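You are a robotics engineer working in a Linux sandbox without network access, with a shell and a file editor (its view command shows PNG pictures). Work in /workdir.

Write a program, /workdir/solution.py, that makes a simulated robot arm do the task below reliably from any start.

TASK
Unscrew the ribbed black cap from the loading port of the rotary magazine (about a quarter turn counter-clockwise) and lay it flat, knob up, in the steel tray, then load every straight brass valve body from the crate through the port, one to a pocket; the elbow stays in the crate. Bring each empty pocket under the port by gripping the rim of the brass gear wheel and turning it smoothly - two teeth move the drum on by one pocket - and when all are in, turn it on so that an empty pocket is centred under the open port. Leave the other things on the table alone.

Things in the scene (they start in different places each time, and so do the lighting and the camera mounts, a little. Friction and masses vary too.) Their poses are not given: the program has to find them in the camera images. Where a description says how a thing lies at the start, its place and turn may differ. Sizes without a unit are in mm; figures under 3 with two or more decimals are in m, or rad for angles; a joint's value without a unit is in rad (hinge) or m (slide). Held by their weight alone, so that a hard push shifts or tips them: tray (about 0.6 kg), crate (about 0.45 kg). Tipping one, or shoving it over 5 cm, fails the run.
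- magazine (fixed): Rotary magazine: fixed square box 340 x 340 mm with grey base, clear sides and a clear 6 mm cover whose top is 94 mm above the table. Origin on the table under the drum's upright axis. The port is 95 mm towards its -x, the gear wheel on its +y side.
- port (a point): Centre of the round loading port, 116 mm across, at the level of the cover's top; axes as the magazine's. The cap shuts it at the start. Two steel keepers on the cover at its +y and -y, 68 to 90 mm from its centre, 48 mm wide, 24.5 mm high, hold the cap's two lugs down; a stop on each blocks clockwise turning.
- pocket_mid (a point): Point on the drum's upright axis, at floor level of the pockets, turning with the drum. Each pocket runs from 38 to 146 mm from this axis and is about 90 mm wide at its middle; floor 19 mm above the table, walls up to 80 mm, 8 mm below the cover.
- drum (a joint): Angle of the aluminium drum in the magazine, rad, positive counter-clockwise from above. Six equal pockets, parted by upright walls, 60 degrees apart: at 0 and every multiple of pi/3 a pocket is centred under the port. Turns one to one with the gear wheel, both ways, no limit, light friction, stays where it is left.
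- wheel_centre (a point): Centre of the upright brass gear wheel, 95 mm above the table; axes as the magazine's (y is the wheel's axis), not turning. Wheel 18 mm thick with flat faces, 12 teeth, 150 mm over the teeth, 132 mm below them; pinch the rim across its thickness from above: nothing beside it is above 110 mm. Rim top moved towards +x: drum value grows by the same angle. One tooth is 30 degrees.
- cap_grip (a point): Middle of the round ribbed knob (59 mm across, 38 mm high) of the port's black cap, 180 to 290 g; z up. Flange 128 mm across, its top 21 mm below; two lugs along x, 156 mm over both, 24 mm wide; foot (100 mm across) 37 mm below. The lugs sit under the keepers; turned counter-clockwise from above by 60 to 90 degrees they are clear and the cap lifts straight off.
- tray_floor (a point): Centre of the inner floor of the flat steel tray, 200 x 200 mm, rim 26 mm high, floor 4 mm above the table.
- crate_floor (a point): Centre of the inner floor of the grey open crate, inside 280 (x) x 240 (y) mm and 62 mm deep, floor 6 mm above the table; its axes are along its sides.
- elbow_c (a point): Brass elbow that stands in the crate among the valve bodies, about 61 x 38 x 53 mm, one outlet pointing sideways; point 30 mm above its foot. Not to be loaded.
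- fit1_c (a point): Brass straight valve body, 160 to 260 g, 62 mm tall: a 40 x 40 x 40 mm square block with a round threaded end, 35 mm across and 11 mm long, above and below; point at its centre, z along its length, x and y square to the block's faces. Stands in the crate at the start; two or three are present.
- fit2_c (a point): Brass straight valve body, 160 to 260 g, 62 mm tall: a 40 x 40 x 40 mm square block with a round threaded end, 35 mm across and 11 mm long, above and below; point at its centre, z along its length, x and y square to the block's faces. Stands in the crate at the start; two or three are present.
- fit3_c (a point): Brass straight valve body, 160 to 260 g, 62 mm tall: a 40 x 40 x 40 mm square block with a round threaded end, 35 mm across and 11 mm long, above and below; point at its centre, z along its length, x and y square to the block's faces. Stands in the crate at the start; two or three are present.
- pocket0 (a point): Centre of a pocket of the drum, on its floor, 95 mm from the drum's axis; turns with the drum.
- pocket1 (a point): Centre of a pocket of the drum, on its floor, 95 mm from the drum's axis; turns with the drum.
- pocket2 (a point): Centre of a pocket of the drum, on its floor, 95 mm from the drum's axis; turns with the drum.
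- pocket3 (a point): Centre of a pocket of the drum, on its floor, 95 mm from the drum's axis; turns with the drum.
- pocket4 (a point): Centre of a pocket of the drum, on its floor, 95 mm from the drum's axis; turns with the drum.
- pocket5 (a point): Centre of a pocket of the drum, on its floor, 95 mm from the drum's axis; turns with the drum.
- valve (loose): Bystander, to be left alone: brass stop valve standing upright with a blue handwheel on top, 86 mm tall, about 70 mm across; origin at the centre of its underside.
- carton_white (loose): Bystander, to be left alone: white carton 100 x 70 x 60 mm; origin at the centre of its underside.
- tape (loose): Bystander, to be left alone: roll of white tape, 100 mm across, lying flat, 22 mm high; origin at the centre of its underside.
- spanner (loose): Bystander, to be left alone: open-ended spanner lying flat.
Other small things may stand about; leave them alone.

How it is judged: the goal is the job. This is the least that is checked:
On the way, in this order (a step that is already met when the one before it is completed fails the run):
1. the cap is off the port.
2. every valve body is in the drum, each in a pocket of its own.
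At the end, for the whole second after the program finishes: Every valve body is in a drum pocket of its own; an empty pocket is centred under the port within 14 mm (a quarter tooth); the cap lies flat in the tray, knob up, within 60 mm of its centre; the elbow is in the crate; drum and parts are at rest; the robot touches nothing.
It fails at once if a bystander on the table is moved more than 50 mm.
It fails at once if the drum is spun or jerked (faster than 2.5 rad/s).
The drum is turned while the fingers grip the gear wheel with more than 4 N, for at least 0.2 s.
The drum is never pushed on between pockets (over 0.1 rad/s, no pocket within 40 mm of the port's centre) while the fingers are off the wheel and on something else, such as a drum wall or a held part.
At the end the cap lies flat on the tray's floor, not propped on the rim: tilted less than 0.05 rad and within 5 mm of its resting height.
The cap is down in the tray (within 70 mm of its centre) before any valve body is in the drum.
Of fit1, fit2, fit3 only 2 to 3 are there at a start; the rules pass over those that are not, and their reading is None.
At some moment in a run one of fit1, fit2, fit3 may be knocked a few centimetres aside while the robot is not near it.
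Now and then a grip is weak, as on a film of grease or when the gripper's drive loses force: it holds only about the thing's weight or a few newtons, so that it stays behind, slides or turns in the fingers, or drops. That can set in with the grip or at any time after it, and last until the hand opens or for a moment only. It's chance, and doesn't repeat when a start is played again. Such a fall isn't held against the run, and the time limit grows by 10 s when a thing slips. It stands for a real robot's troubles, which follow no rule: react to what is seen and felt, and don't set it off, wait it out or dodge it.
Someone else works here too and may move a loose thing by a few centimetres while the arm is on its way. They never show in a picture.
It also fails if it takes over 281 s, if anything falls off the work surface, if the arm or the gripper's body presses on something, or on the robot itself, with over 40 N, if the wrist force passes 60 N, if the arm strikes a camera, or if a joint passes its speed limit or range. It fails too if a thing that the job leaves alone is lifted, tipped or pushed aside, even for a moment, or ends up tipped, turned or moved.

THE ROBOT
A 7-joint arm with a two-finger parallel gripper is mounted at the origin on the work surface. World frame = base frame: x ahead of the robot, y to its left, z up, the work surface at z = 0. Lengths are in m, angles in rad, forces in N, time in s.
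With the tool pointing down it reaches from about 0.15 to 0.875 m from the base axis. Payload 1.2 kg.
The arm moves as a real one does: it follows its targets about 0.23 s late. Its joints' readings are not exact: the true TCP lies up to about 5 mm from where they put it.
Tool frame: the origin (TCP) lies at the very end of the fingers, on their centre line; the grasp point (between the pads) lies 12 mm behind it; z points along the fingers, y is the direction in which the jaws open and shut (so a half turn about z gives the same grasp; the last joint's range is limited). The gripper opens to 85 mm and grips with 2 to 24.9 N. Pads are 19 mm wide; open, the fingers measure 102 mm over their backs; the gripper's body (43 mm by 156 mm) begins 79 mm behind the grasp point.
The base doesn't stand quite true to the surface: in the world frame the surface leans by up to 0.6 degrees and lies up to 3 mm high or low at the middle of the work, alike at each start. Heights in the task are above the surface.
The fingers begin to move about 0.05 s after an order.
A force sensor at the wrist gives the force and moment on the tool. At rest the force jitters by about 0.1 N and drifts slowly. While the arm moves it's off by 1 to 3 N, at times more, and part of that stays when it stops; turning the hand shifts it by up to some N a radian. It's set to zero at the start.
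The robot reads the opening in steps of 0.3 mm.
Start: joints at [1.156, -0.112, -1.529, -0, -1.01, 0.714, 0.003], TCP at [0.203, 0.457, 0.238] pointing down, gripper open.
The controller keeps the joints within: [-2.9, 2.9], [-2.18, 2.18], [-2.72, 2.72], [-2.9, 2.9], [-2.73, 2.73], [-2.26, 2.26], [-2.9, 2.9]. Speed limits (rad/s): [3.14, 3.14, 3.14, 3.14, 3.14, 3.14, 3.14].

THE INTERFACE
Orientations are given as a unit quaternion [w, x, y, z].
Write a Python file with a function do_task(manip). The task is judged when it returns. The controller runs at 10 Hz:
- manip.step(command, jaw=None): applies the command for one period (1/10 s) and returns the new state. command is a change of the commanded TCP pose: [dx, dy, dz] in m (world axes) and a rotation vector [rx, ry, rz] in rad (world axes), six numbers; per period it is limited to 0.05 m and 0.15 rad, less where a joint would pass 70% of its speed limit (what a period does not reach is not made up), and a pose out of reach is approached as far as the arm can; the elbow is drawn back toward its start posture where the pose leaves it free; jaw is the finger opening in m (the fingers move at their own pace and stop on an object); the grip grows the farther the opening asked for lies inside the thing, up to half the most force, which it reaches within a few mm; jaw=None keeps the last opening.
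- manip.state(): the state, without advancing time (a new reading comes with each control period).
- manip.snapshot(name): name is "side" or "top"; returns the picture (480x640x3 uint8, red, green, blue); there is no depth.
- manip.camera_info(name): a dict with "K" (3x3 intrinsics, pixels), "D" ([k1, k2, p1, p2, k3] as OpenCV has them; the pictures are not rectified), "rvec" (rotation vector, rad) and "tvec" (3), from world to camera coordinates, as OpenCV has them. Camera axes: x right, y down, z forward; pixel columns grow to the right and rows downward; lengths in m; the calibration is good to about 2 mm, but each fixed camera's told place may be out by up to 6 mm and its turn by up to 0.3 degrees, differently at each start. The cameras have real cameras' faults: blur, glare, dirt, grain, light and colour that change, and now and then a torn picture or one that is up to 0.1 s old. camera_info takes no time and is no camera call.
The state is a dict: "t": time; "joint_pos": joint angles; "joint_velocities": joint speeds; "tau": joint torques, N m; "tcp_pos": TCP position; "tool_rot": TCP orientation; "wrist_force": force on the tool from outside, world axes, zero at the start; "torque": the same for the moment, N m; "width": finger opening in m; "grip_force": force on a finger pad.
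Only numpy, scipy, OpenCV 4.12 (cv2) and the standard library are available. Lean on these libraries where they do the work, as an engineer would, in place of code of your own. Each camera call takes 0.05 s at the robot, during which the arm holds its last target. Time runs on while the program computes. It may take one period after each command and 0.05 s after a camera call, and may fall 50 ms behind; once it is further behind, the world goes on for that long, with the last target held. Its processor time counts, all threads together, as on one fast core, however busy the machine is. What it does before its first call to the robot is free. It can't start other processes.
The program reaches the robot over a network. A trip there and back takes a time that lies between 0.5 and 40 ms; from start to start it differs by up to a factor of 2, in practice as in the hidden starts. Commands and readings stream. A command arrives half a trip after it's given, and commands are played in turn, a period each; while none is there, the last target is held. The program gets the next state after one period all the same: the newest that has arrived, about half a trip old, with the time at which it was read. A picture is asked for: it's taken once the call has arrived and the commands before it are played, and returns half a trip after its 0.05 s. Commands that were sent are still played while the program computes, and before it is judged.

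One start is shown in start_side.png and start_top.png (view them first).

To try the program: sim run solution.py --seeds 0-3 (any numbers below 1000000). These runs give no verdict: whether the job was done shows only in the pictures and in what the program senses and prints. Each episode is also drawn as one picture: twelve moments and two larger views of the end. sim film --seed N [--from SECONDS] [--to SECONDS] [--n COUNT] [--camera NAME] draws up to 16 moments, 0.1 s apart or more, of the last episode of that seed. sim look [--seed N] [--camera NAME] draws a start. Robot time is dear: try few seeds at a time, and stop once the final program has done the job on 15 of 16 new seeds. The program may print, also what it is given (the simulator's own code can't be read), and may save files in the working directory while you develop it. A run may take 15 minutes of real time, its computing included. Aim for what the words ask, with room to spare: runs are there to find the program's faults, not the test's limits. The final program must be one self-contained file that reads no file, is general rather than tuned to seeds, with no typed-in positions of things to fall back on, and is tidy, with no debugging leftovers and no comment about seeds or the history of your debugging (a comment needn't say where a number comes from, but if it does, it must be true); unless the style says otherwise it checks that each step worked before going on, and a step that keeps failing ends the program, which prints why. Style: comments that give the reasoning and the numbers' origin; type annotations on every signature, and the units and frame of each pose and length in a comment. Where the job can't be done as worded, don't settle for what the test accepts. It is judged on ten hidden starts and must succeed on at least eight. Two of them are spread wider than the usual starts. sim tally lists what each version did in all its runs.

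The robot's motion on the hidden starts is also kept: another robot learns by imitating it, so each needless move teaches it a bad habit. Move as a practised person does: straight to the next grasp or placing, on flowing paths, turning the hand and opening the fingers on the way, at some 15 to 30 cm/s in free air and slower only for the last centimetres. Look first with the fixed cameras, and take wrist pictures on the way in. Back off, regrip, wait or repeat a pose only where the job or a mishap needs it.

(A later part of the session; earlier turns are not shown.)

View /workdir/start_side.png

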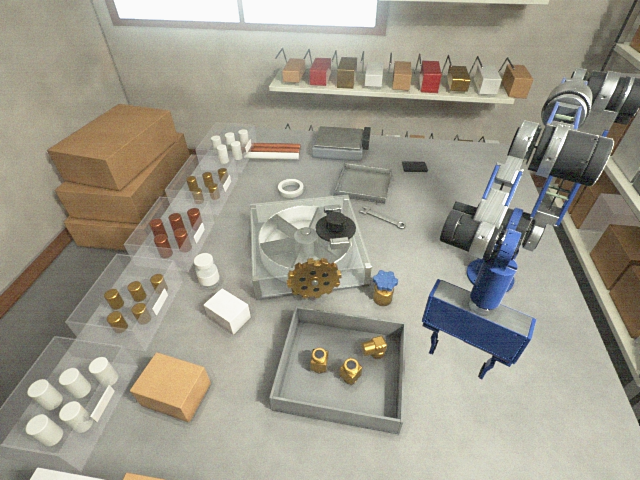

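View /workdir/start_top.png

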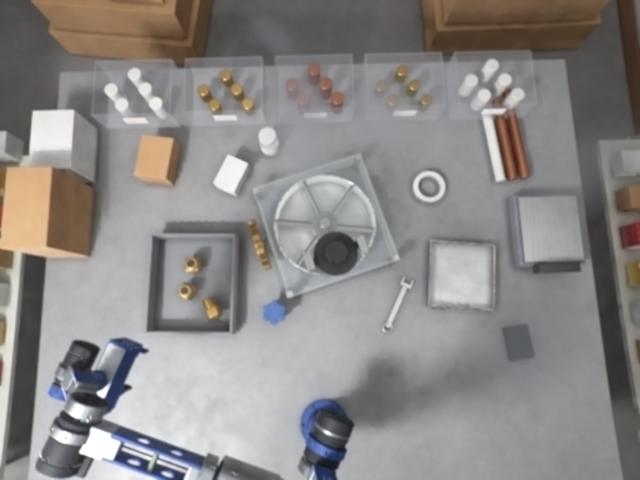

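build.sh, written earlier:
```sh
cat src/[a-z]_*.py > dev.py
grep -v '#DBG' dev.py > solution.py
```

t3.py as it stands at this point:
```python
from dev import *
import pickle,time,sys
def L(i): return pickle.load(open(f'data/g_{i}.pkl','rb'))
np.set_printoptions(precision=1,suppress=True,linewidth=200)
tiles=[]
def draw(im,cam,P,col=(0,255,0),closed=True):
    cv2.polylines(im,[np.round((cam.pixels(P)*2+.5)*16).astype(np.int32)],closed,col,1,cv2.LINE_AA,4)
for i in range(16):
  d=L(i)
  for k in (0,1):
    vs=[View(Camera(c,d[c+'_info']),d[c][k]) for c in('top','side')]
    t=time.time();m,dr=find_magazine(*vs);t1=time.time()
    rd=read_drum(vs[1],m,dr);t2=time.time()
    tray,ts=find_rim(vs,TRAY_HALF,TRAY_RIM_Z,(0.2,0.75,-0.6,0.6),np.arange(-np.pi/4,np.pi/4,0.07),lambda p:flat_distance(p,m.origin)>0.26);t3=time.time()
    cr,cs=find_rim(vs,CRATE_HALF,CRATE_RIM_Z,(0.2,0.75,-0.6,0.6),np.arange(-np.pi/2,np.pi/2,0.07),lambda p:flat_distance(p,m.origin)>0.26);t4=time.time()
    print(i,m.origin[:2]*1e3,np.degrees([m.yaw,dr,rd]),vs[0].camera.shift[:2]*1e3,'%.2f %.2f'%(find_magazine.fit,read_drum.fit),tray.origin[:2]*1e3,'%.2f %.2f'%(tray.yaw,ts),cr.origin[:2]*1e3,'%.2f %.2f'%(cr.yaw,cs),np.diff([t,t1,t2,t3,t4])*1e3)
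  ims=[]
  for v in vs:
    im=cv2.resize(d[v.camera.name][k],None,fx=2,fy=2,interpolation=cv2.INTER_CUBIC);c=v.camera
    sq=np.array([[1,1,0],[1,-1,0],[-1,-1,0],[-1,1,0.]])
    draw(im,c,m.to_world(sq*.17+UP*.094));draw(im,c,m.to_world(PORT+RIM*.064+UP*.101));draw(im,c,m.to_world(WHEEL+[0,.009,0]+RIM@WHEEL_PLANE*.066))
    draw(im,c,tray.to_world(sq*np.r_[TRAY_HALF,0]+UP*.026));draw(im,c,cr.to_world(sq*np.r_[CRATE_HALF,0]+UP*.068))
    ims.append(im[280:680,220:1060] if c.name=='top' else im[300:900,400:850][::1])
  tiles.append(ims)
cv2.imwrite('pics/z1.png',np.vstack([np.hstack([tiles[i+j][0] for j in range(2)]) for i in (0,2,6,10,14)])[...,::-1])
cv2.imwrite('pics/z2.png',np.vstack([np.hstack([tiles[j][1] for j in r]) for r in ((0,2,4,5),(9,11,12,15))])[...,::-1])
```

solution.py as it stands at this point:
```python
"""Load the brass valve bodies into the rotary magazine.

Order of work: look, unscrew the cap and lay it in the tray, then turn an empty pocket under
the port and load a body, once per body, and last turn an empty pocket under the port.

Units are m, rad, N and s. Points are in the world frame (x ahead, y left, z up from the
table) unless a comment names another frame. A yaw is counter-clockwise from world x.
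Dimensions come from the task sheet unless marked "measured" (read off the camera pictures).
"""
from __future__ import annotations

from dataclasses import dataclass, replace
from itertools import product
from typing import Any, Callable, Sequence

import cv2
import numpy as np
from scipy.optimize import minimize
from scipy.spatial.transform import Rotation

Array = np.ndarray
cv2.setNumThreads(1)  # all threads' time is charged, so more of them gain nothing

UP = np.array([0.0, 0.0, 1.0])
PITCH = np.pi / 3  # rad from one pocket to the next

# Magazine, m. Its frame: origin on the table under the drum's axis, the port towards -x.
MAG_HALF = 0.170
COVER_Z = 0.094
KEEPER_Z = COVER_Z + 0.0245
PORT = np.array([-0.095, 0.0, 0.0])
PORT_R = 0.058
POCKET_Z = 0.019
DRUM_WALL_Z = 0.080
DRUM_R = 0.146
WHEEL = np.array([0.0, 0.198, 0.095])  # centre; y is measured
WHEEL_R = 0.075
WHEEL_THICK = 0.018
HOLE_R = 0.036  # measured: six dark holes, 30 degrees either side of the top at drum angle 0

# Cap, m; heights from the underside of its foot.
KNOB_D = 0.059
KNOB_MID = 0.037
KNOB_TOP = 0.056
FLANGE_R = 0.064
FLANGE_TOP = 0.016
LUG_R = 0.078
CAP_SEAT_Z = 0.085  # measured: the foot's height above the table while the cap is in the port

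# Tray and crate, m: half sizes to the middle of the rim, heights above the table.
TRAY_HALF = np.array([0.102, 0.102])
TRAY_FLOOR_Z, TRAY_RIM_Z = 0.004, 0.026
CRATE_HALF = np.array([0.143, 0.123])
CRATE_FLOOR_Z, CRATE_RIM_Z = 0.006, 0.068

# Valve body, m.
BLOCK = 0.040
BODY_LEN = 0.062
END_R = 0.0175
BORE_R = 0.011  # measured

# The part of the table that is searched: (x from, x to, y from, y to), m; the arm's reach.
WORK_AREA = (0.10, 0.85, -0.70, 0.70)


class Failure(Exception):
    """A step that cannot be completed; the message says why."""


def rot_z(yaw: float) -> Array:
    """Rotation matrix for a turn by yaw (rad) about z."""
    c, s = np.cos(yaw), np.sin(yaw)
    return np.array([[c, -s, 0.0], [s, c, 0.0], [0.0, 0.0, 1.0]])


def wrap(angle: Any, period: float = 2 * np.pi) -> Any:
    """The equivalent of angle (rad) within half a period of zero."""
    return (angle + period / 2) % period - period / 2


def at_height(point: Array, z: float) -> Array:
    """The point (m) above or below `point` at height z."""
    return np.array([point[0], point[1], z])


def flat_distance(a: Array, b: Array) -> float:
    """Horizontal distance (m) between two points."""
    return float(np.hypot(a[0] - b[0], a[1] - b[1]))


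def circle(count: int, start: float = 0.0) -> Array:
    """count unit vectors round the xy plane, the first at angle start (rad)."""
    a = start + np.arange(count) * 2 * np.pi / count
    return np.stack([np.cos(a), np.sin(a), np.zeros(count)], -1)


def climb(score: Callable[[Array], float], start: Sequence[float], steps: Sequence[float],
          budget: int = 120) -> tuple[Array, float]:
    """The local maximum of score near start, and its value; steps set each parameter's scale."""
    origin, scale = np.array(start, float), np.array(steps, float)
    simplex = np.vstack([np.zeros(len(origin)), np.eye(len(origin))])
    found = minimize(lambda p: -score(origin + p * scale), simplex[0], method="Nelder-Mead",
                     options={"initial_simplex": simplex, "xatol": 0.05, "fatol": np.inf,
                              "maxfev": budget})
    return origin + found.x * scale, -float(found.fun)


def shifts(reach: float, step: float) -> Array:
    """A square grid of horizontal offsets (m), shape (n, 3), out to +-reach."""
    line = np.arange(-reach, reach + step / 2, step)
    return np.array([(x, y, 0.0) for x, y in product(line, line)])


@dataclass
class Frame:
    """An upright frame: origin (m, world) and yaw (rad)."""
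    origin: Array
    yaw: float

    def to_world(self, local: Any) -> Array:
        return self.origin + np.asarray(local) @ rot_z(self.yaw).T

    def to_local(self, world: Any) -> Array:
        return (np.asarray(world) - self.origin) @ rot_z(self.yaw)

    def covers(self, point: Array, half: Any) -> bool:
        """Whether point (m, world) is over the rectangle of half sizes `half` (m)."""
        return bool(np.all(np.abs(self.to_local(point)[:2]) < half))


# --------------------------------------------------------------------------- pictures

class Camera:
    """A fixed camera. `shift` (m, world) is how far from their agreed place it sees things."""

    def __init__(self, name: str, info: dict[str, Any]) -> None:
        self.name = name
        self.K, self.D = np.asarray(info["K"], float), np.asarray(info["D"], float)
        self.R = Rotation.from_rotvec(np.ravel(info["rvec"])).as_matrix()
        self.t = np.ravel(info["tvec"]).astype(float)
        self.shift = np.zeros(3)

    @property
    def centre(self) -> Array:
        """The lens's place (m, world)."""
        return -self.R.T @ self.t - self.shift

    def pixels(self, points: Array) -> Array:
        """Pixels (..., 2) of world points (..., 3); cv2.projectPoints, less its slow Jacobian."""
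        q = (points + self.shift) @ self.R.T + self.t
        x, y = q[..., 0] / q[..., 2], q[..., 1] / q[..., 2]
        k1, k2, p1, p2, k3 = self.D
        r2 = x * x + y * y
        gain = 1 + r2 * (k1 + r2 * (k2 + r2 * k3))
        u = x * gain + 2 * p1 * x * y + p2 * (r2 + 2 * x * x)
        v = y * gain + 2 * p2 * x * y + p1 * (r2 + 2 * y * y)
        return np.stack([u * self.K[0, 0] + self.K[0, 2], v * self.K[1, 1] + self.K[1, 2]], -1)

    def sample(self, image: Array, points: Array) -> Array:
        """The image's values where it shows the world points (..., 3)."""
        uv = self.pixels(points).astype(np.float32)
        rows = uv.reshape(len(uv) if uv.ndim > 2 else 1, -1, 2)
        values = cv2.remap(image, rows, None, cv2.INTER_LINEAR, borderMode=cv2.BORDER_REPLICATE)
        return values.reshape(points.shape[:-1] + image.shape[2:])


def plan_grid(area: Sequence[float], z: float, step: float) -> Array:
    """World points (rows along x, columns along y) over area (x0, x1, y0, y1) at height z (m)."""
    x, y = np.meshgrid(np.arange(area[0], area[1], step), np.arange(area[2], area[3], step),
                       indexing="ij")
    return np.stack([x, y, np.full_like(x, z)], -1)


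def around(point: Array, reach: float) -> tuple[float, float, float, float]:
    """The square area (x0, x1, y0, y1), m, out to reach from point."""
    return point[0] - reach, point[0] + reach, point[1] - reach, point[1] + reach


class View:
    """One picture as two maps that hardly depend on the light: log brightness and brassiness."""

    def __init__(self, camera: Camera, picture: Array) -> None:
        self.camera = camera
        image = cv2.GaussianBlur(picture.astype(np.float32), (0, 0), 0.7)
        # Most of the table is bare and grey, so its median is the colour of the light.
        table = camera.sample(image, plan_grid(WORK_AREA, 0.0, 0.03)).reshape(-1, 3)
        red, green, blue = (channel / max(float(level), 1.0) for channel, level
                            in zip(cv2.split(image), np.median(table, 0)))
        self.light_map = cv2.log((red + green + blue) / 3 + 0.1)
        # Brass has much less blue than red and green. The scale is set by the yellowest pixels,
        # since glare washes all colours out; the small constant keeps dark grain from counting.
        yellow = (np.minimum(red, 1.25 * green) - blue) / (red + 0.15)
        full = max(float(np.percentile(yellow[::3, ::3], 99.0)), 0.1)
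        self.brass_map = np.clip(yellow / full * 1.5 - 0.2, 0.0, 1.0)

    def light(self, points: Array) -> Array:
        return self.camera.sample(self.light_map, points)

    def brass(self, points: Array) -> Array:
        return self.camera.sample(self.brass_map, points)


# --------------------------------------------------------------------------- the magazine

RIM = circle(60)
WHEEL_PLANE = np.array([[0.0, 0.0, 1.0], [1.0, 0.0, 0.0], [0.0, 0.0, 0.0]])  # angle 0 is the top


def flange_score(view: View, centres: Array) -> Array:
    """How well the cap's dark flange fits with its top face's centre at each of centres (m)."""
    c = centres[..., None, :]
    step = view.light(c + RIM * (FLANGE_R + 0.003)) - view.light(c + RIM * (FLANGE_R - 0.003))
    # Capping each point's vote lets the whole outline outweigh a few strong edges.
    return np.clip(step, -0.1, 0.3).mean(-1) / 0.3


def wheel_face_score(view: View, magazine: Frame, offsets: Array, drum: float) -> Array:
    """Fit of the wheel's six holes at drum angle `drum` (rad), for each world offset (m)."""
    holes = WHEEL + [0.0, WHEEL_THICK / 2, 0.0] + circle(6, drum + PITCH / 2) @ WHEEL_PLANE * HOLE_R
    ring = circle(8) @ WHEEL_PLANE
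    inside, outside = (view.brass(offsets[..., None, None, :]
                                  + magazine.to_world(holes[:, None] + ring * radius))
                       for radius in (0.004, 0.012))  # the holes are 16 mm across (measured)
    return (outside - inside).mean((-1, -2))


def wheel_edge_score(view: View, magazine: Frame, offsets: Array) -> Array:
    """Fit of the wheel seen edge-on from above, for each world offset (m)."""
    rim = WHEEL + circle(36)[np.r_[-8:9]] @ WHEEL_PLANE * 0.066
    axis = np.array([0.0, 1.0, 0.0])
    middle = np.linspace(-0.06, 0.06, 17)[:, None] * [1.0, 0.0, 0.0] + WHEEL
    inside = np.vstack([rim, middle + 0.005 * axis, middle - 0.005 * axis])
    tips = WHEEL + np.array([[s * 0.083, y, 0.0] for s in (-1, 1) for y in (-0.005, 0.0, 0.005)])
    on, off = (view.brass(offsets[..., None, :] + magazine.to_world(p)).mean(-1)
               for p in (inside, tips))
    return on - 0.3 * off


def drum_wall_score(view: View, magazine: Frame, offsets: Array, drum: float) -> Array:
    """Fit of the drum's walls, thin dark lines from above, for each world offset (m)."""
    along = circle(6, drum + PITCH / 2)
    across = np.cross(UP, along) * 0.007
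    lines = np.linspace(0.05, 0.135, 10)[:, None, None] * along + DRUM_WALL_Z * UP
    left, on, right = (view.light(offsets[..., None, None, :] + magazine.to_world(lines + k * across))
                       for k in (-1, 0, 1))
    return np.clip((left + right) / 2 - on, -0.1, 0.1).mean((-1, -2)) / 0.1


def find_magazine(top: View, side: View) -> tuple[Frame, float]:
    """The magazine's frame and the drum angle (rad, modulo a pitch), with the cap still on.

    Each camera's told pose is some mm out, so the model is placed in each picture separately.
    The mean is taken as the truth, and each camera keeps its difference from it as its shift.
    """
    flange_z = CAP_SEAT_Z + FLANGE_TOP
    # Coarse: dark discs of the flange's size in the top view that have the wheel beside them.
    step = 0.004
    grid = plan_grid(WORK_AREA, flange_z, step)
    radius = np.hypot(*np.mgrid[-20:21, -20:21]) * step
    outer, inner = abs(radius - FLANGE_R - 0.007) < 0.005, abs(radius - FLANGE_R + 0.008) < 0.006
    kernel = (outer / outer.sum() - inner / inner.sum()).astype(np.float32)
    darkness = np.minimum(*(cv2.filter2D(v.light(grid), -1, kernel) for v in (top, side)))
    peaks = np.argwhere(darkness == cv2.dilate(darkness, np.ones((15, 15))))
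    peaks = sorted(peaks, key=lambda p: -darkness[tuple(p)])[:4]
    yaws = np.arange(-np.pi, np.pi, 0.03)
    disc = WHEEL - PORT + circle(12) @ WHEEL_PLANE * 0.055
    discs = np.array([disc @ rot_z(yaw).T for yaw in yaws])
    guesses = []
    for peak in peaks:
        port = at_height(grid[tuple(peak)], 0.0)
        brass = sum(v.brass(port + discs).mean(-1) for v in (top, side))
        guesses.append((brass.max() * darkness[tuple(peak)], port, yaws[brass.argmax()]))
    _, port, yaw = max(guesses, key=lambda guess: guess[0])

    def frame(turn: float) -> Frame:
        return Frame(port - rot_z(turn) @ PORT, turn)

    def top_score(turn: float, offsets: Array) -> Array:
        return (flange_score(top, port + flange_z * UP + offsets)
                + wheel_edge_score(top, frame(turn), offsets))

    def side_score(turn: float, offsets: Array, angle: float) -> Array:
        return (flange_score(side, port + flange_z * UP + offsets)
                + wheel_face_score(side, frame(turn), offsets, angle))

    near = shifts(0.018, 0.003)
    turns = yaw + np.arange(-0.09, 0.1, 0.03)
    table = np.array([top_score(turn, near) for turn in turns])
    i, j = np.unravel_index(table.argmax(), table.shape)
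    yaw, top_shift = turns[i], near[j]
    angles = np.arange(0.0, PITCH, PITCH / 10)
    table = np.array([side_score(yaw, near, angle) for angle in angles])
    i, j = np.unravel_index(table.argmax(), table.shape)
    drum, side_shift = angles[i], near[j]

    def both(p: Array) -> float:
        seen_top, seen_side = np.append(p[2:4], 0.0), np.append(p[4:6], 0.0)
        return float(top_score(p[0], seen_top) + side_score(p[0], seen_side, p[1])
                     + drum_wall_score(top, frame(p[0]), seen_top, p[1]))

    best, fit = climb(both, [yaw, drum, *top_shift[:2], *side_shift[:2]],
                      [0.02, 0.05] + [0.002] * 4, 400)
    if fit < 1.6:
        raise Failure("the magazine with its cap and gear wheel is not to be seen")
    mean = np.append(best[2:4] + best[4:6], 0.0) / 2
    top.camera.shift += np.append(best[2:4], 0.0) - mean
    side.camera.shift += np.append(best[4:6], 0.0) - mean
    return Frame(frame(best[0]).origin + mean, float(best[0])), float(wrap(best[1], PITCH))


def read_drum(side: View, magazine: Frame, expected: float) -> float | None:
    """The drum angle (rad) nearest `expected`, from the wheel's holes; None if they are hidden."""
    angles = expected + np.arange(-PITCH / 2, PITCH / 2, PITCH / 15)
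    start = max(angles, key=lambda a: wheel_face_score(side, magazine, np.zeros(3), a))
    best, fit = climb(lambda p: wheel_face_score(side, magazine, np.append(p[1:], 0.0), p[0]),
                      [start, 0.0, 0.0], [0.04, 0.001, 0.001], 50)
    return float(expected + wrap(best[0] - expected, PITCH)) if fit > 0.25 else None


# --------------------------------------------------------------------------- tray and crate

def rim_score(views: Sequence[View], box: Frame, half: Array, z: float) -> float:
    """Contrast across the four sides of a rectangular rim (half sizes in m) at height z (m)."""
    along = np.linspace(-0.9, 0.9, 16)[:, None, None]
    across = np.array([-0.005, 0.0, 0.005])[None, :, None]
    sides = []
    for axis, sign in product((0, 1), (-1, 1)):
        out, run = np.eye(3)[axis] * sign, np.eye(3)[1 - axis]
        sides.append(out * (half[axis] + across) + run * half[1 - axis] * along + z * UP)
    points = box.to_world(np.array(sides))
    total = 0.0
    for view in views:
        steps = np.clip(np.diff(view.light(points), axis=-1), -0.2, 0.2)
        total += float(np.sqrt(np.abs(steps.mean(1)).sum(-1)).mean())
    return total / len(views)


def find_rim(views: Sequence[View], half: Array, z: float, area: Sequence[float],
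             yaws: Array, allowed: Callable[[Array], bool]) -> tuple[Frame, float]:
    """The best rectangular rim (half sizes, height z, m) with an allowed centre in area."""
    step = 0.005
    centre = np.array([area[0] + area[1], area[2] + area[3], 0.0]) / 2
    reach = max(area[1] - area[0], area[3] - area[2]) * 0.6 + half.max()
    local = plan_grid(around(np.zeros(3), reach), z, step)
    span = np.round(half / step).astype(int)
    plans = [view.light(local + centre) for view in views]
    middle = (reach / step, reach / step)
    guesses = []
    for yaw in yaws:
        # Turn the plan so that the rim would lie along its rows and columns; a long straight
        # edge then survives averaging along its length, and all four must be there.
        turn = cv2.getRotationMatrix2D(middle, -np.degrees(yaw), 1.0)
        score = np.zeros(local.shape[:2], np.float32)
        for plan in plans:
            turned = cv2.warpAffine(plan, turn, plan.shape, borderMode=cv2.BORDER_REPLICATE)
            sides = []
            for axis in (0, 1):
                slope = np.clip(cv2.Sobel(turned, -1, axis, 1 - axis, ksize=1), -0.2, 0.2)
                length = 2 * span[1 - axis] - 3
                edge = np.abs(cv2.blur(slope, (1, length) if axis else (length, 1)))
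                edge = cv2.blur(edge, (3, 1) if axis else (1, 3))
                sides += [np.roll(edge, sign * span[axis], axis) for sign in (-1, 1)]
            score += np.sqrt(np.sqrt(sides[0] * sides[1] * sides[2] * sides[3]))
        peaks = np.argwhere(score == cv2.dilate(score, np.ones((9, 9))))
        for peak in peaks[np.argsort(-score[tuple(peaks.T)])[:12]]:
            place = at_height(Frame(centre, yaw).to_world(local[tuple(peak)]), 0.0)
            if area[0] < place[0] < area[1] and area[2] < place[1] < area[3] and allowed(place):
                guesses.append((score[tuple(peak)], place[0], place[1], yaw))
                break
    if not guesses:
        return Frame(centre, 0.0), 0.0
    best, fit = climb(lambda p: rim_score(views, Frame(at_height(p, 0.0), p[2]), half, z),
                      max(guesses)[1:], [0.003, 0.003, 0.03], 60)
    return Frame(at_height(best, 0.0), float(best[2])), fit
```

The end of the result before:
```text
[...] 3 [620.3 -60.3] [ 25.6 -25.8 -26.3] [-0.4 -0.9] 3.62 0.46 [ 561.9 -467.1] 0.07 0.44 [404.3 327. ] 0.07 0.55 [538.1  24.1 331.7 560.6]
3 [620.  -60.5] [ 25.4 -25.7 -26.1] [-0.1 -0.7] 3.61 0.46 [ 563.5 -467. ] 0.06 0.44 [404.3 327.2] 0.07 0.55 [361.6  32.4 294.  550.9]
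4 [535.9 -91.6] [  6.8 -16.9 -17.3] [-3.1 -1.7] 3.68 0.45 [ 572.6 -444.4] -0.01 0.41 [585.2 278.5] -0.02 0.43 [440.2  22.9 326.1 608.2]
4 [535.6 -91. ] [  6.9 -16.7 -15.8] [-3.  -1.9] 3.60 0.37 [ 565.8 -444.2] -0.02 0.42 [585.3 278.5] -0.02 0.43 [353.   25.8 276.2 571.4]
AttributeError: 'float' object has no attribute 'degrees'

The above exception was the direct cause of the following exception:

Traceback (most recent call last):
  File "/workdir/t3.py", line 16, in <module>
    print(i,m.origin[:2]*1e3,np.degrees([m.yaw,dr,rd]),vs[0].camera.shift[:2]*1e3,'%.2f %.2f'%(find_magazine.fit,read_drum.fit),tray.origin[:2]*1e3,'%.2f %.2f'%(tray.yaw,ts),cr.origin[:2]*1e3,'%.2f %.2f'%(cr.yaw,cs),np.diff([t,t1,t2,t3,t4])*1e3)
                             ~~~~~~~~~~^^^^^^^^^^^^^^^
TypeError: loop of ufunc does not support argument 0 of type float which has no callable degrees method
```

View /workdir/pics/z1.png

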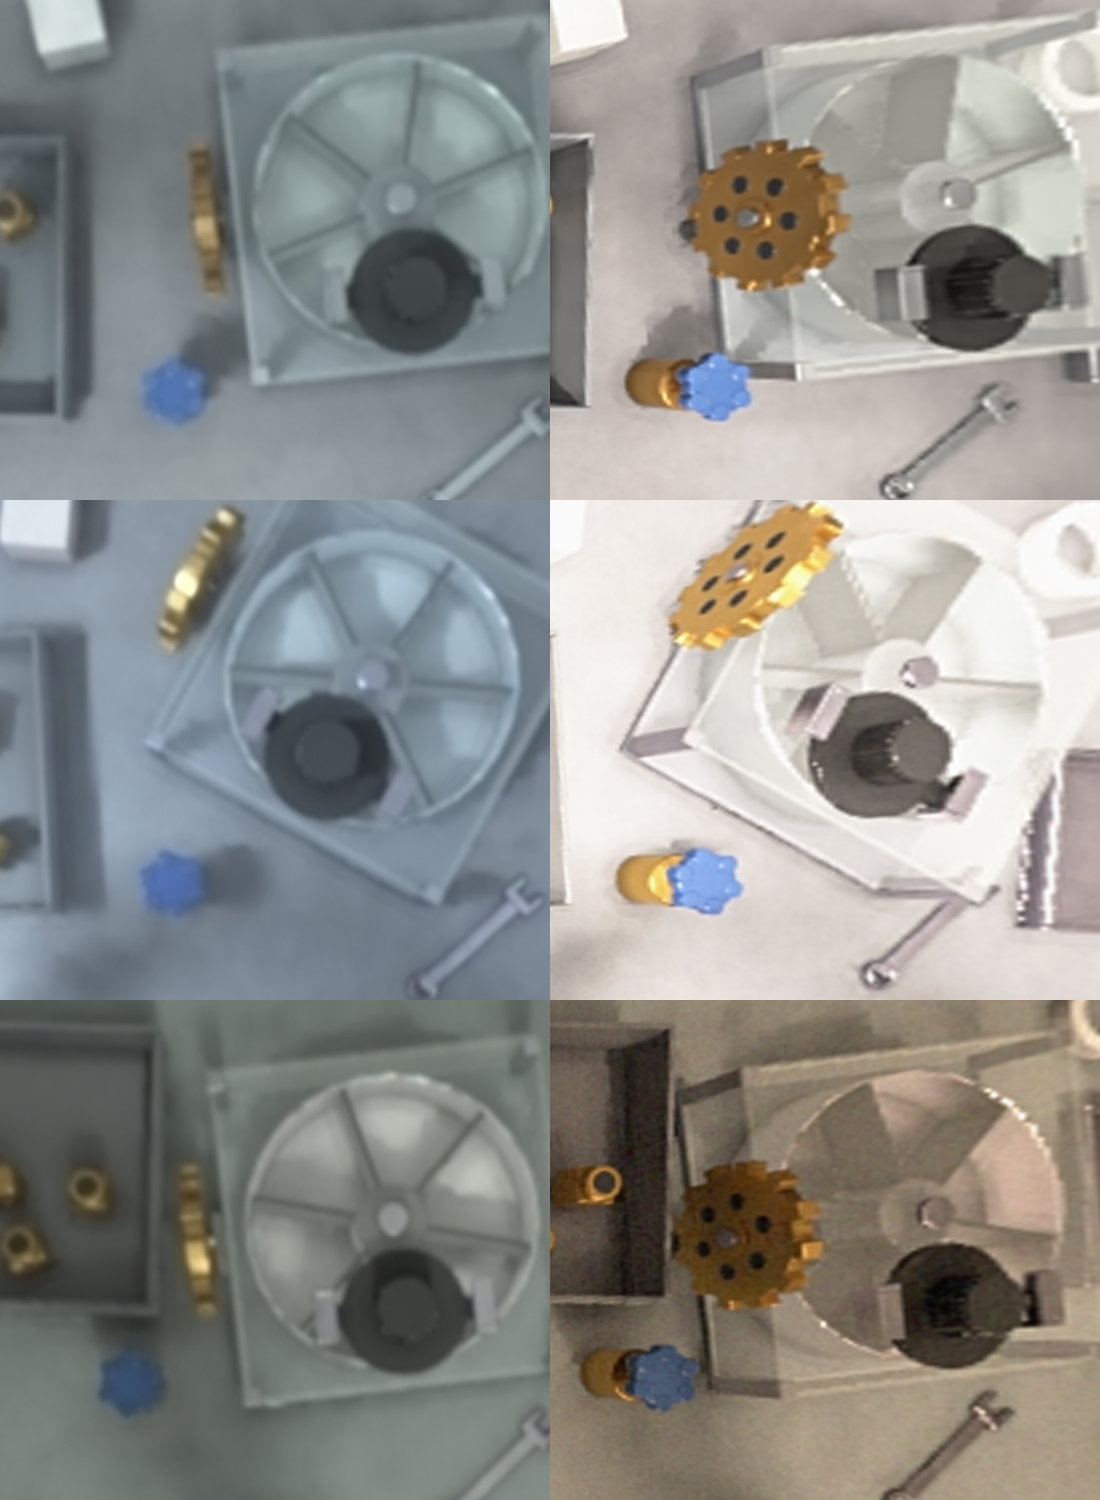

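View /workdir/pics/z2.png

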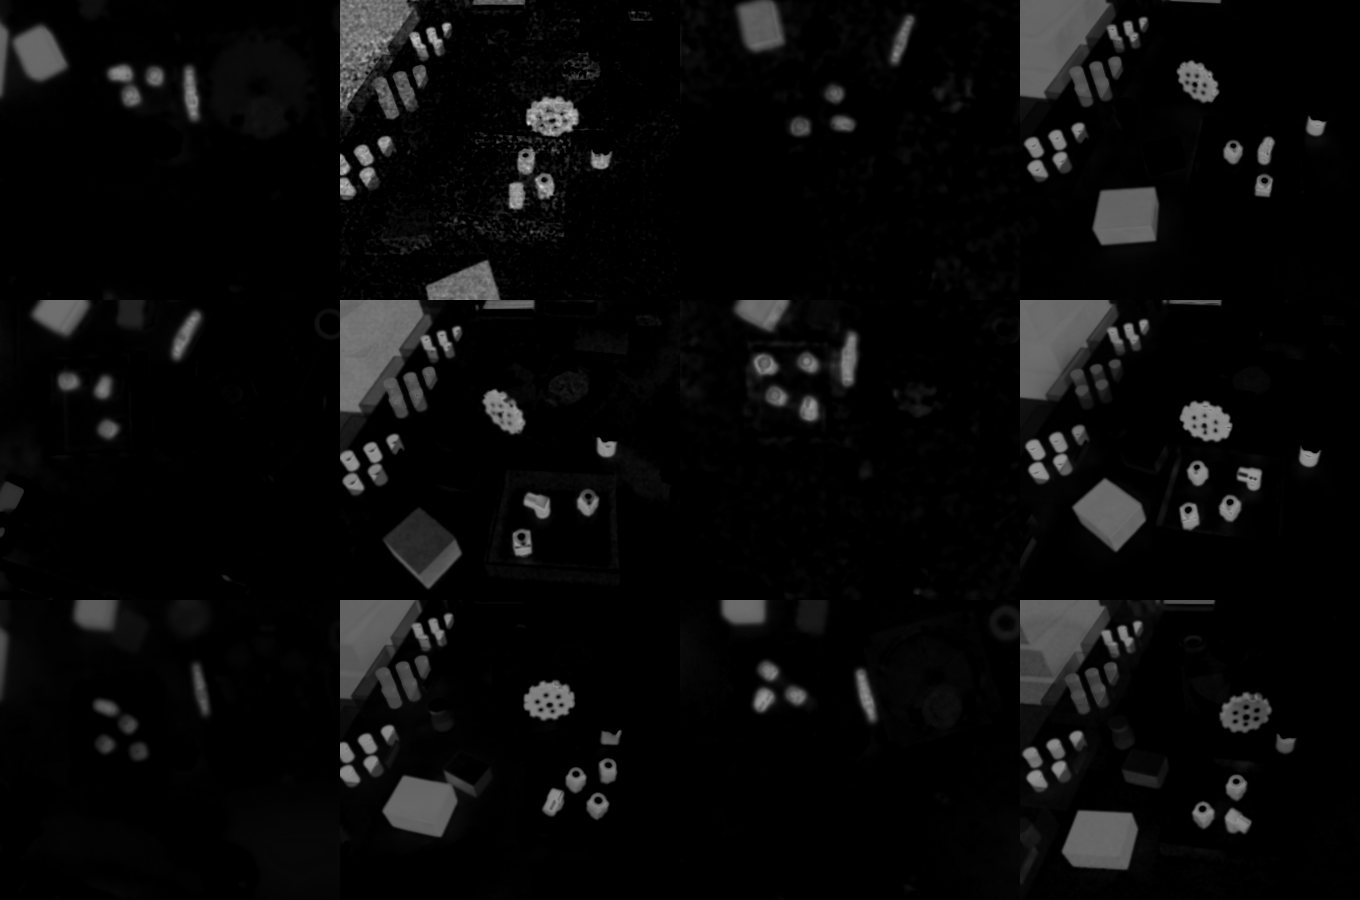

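```bash
cd /workdir; python3 - <<'E'
p='src/b_vision.py';s=open(p).read()
old=s[s.index("    inside, outside = (view.brass(offsets[..., None, None, :]"):s.index("def wheel_edge_score")]
new='''    # The holes are 16 mm across (measured), and both darker and less yellow than the face.
    inside, outside = (offsets[..., None, None, :] + magazine.to_world(holes[:, None] + ring * radius)
                       for radius in (0.004, 0.012))
    darker = np.clip(view.light(outside) - view.light(inside), -0.5, 0.5)
    return (darker + (view.brass(outside) - view.brass(inside)) / 2).mean((-1, -2))


'''
s=s.replace(old,new)
open(p,'w').write(s)
E
sh build.sh; sed -i 's/np.degrees(\[m.yaw,dr,rd\])/np.degrees([m.yaw,dr,rd or np.nan])/' t3.py; python3 t3.py
```

```text
0 [ 554.6 -106.5] [ 6.4 15.1 15.7] [-2.1  5.5] 3.97 0.77 [ 477.5 -410.6] 0.10 0.36 [483.  364.1] -0.01 0.54 [659.1  45.4 370.7 708.4]
0 [ 554.4 -106.7] [ 6.3 15.3 15.8] [-2.1  5.5] 3.97 0.77 [ 477.2 -410.6] 0.11 0.36 [483.1 363.9] -0.01 0.54 [525.5  47.4 351.2 592.2]
1 [545.5  27.6] [-4.  24.  23.9] [ 4.  -0.5] 3.91 0.81 [ 411.4 -349.4] 0.19 0.41 [450.6 430.1] -0.05 0.50 [488.7  37.6 313.2 630.7]
1 [545.4  27.7] [-4. 24. 24.] [ 4.1 -0.6] 3.90 0.81 [ 411.3 -349.3] 0.19 0.41 [450.7 430. ] -0.05 0.50 [438.2  65.1 329.6 650.3]
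2 [603.2 -47.4] [-3.6 26.9 27.4] [-1.  -2.4] 3.97 0.72 [474.2 319.9] 0.04 0.45 [529.1 341.1] 0.02 0.56 [546.9  37.1 316.4 663.6]
2 [604.1 -46.8] [-3.4 26.5 27.1] [-1.2 -2. ] 3.94 0.72 [ 421.8 -348.2] -0.02 0.41 [528.8 341.3] 0.02 0.56 [462.   38.1 298.7 628.1]
3 [619.6 -60.9] [ 25.2 -25.3 -26.1] [ 0.3 -0.4] 3.87 0.73 [ 563.1 -466.9] 0.07 0.45 [404.7 327.3] 0.07 0.54 [406.4  50.2 359.3 634.6]
3 [619.8 -60.9] [ 25.3 -25.6 -26.3] [ 0.2 -0.6] 3.87 0.72 [ 563.1 -469.7] 0.06 0.44 [404.5 327.2] 0.07 0.54 [424.4  46.2 358.2 727.8]
4 [535.7 -91.9] [  6.7 -16.6 -16.5] [-3.  -1.6] 3.93 0.70 [ 566.1 -444.2] -0.03 0.42 [585.4 278.6] -0.02 0.43 [520.1  52.4 362.9 720.3]
4 [535.7 -91.6] [  6.8 -16.8 -16.1] [-3.  -1.5] 3.88 0.66 [ 565.9 -444.1] -0.03 0.42 [585.2 278.6] -0.03 0.43 [437.5  45.8 345.9 698.5]
5 [577.3 -74.7] [-28.9  24.2  23.4] [-0.6  1.6] 3.72 0.45 [ 408.7 -384.7] -0.08 0.41 [477.4 383.5] 0.05 0.42 [540.1  51.5 378.4 726.9]
5 [577.3 -74.7] [-28.9  24.1  23.6] [-0.6  1.6] 3.72 0.44 [ 408.7 -384.7] -0.08 0.41 [476.3 383.8] 0.06 0.41 [421.   49.  368.2 681.3]
6 [620.4  11.9] [ 12.5 -28.7 -29.3] [-1.8 -0.4] 4.29 0.84 [ 508.1 -410.1] -0.21 0.33 [413.4 408.5] 0.05 0.45 [392.9  36.6 343.8 661.1]
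6 [620.4  11.8] [ 12.4 -28.8 -29.5] [-1.9 -0.5] 4.32 0.83 [ 508.3 -410. ] -0.21 0.33 [413.5 408.6] 0.05 0.45 [447.6  45.6 367.6 679.4]
7 [ 594.7 -144. ] [ 7.5 21.3 20.9] [-1.6 -1.1] 3.80 0.76 [ 514.8 -449.2] 0.13 0.42 [417.7 369.5] 0.01 0.54 [505.1  41.7 324.  681.4]
7 [ 594.7 -143.9] [ 7.3 21.4 21.4] [-1.3 -1.1] 3.82 0.77 [ 514.9 -449.3] 0.13 0.42 [417.9 369.5] 0.01 0.54 [557.6  35.8 322.  632.2]
8 [ 557.1 -100. ] [16.9 28.9 28.8] [1.7 2.9] 3.89 0.60 [ 543.4 -413.2] 0.35 0.41 [514.9 358.3] -0.01 0.56 [772.9  40.6 358.7 672. ]
8 [556.9 -99.4] [16.9 28.6 28.5] [1.4 2.9] 3.88 0.60 [ 543.7 -413. ] 0.35 0.41 [514.7 358.3] -0.01 0.55 [644.3  44.4 363.1 672.7]
9 [ 598.9 -179.1] [-22.6  18.1  18. ] [ 2.8 -4.6] 3.54 0.58 [ 384.5 -446.8] 0.00 0.39 [491.6 236.9] 0.05 0.41 [456.8  43.1 334.3 718.8]
9 [ 599.9 -179.1] [-22.2  17.4  17.7] [ 2.7 -3.7] 3.53 0.58 [ 384.5 -448.8] 0.00 0.40 [491.8 235.1] 0.05 0.41 [487.6  64.8 379.5 667.3]
10 [579.8 -91. ] [ 0.7 19.2 18.7] [ 0.4 -3.4] 3.98 0.70 [ 542.8 -376.3] -0.01 0.42 [509.4 299.5] 0.07 0.48 [429.8  41.  391.1 663.4]
10 [579.7 -90.9] [ 0.7 19.2 18.8] [ 0.4 -3.3] 3.99 0.71 [ 543.1 -379.6] -0.01 0.42 [509.5 299.5] 0.06 0.48 [443.   30.7 359.3 696.8]
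11 [ 564.5 -115.2] [ 11.4 -16.8 -17.3] [-6.8  2.7] 3.53 0.72 [ 528.3 -421.2] 0.17 0.36 [405.8 328.7] 0.05 0.43 [546.2  35.2 356.  726.6]
11 [ 564.6 -115.2] [ 11.4 -16.8 -17.3] [-6.7  2.6] 3.53 0.72 [ 528.5 -421.1] 0.16 0.36 [407.1 332.5] 0.06 0.42 [530.4  39.5 343.3 755. ]
12 [553.   62.5] [ 21.9 -24.1 -23.1] [-5.4  1.1] 3.48 0.81 [ 478.6 -305.7] 0.02 0.44 [465.8 448.7] -0.00 0.47 [528.2  42.7 343.9 722.8]
12 [557.1  64.6] [ 24.4 -26.5 -24.6] [-9.7 -0. ] 3.36 0.76 [ 479.8 -305. ] 0.02 0.46 [466.2 447.8] -0.01 0.50 [1112.6   47.1  364.7  779.1]
13 [547.8 -90.6] [-1.6 16.  16.2] [4.  2.6] 4.03 0.78 [ 515.2 -398.5] -0.12 0.36 [446.8 306.1] -0.01 0.49 [573.2  60.7 393.  717. ]
13 [547.8 -91.1] [-1.6 16.1 16.4] [4.5 2.2] 4.02 0.78 [ 509.6 -397.6] -0.12 0.34 [447.2 305.8] -0.01 0.49 [556.3  45.  376.4 714.6]
14 [615.4 -55.8] [ 5.6 25.3 25.3] [-2.7  3.5] 3.48 0.56 [ 400.1 -364.5] -0.11 0.45 [500.5 318.2] 0.00 0.56 [453.1  51.1 345.1 690.1]
14 [615.3 -55.8] [ 5.6 25.1 25.2] [-2.9  3.8] 3.49 0.57 [ 400.  -364.4] -0.12 0.45 [500.3 318.3] 0.00 0.56 [449.8  54.1 339.4 684.7]
15 [ 586.5 -148.9] [-8.8 19.8 19.3] [2.2 0.9] 2.96 0.59 [ 398.5 -439.9] 0.13 0.41 [387.9 342.7] 0.06 0.56 [600.   57.2 342.5 691.2]
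15 [ 587.1 -149.3] [-8.3 19.8 19.2] [1.4 0.4] 2.96 0.59 [ 398.1 -439.7] 0.13 0.42 [388.2 342.4] 0.06 0.56 [606.6  58.7 371.1 700.6]
```

View /workdir/pics/z1.png

View /workdir/pics/z2.png

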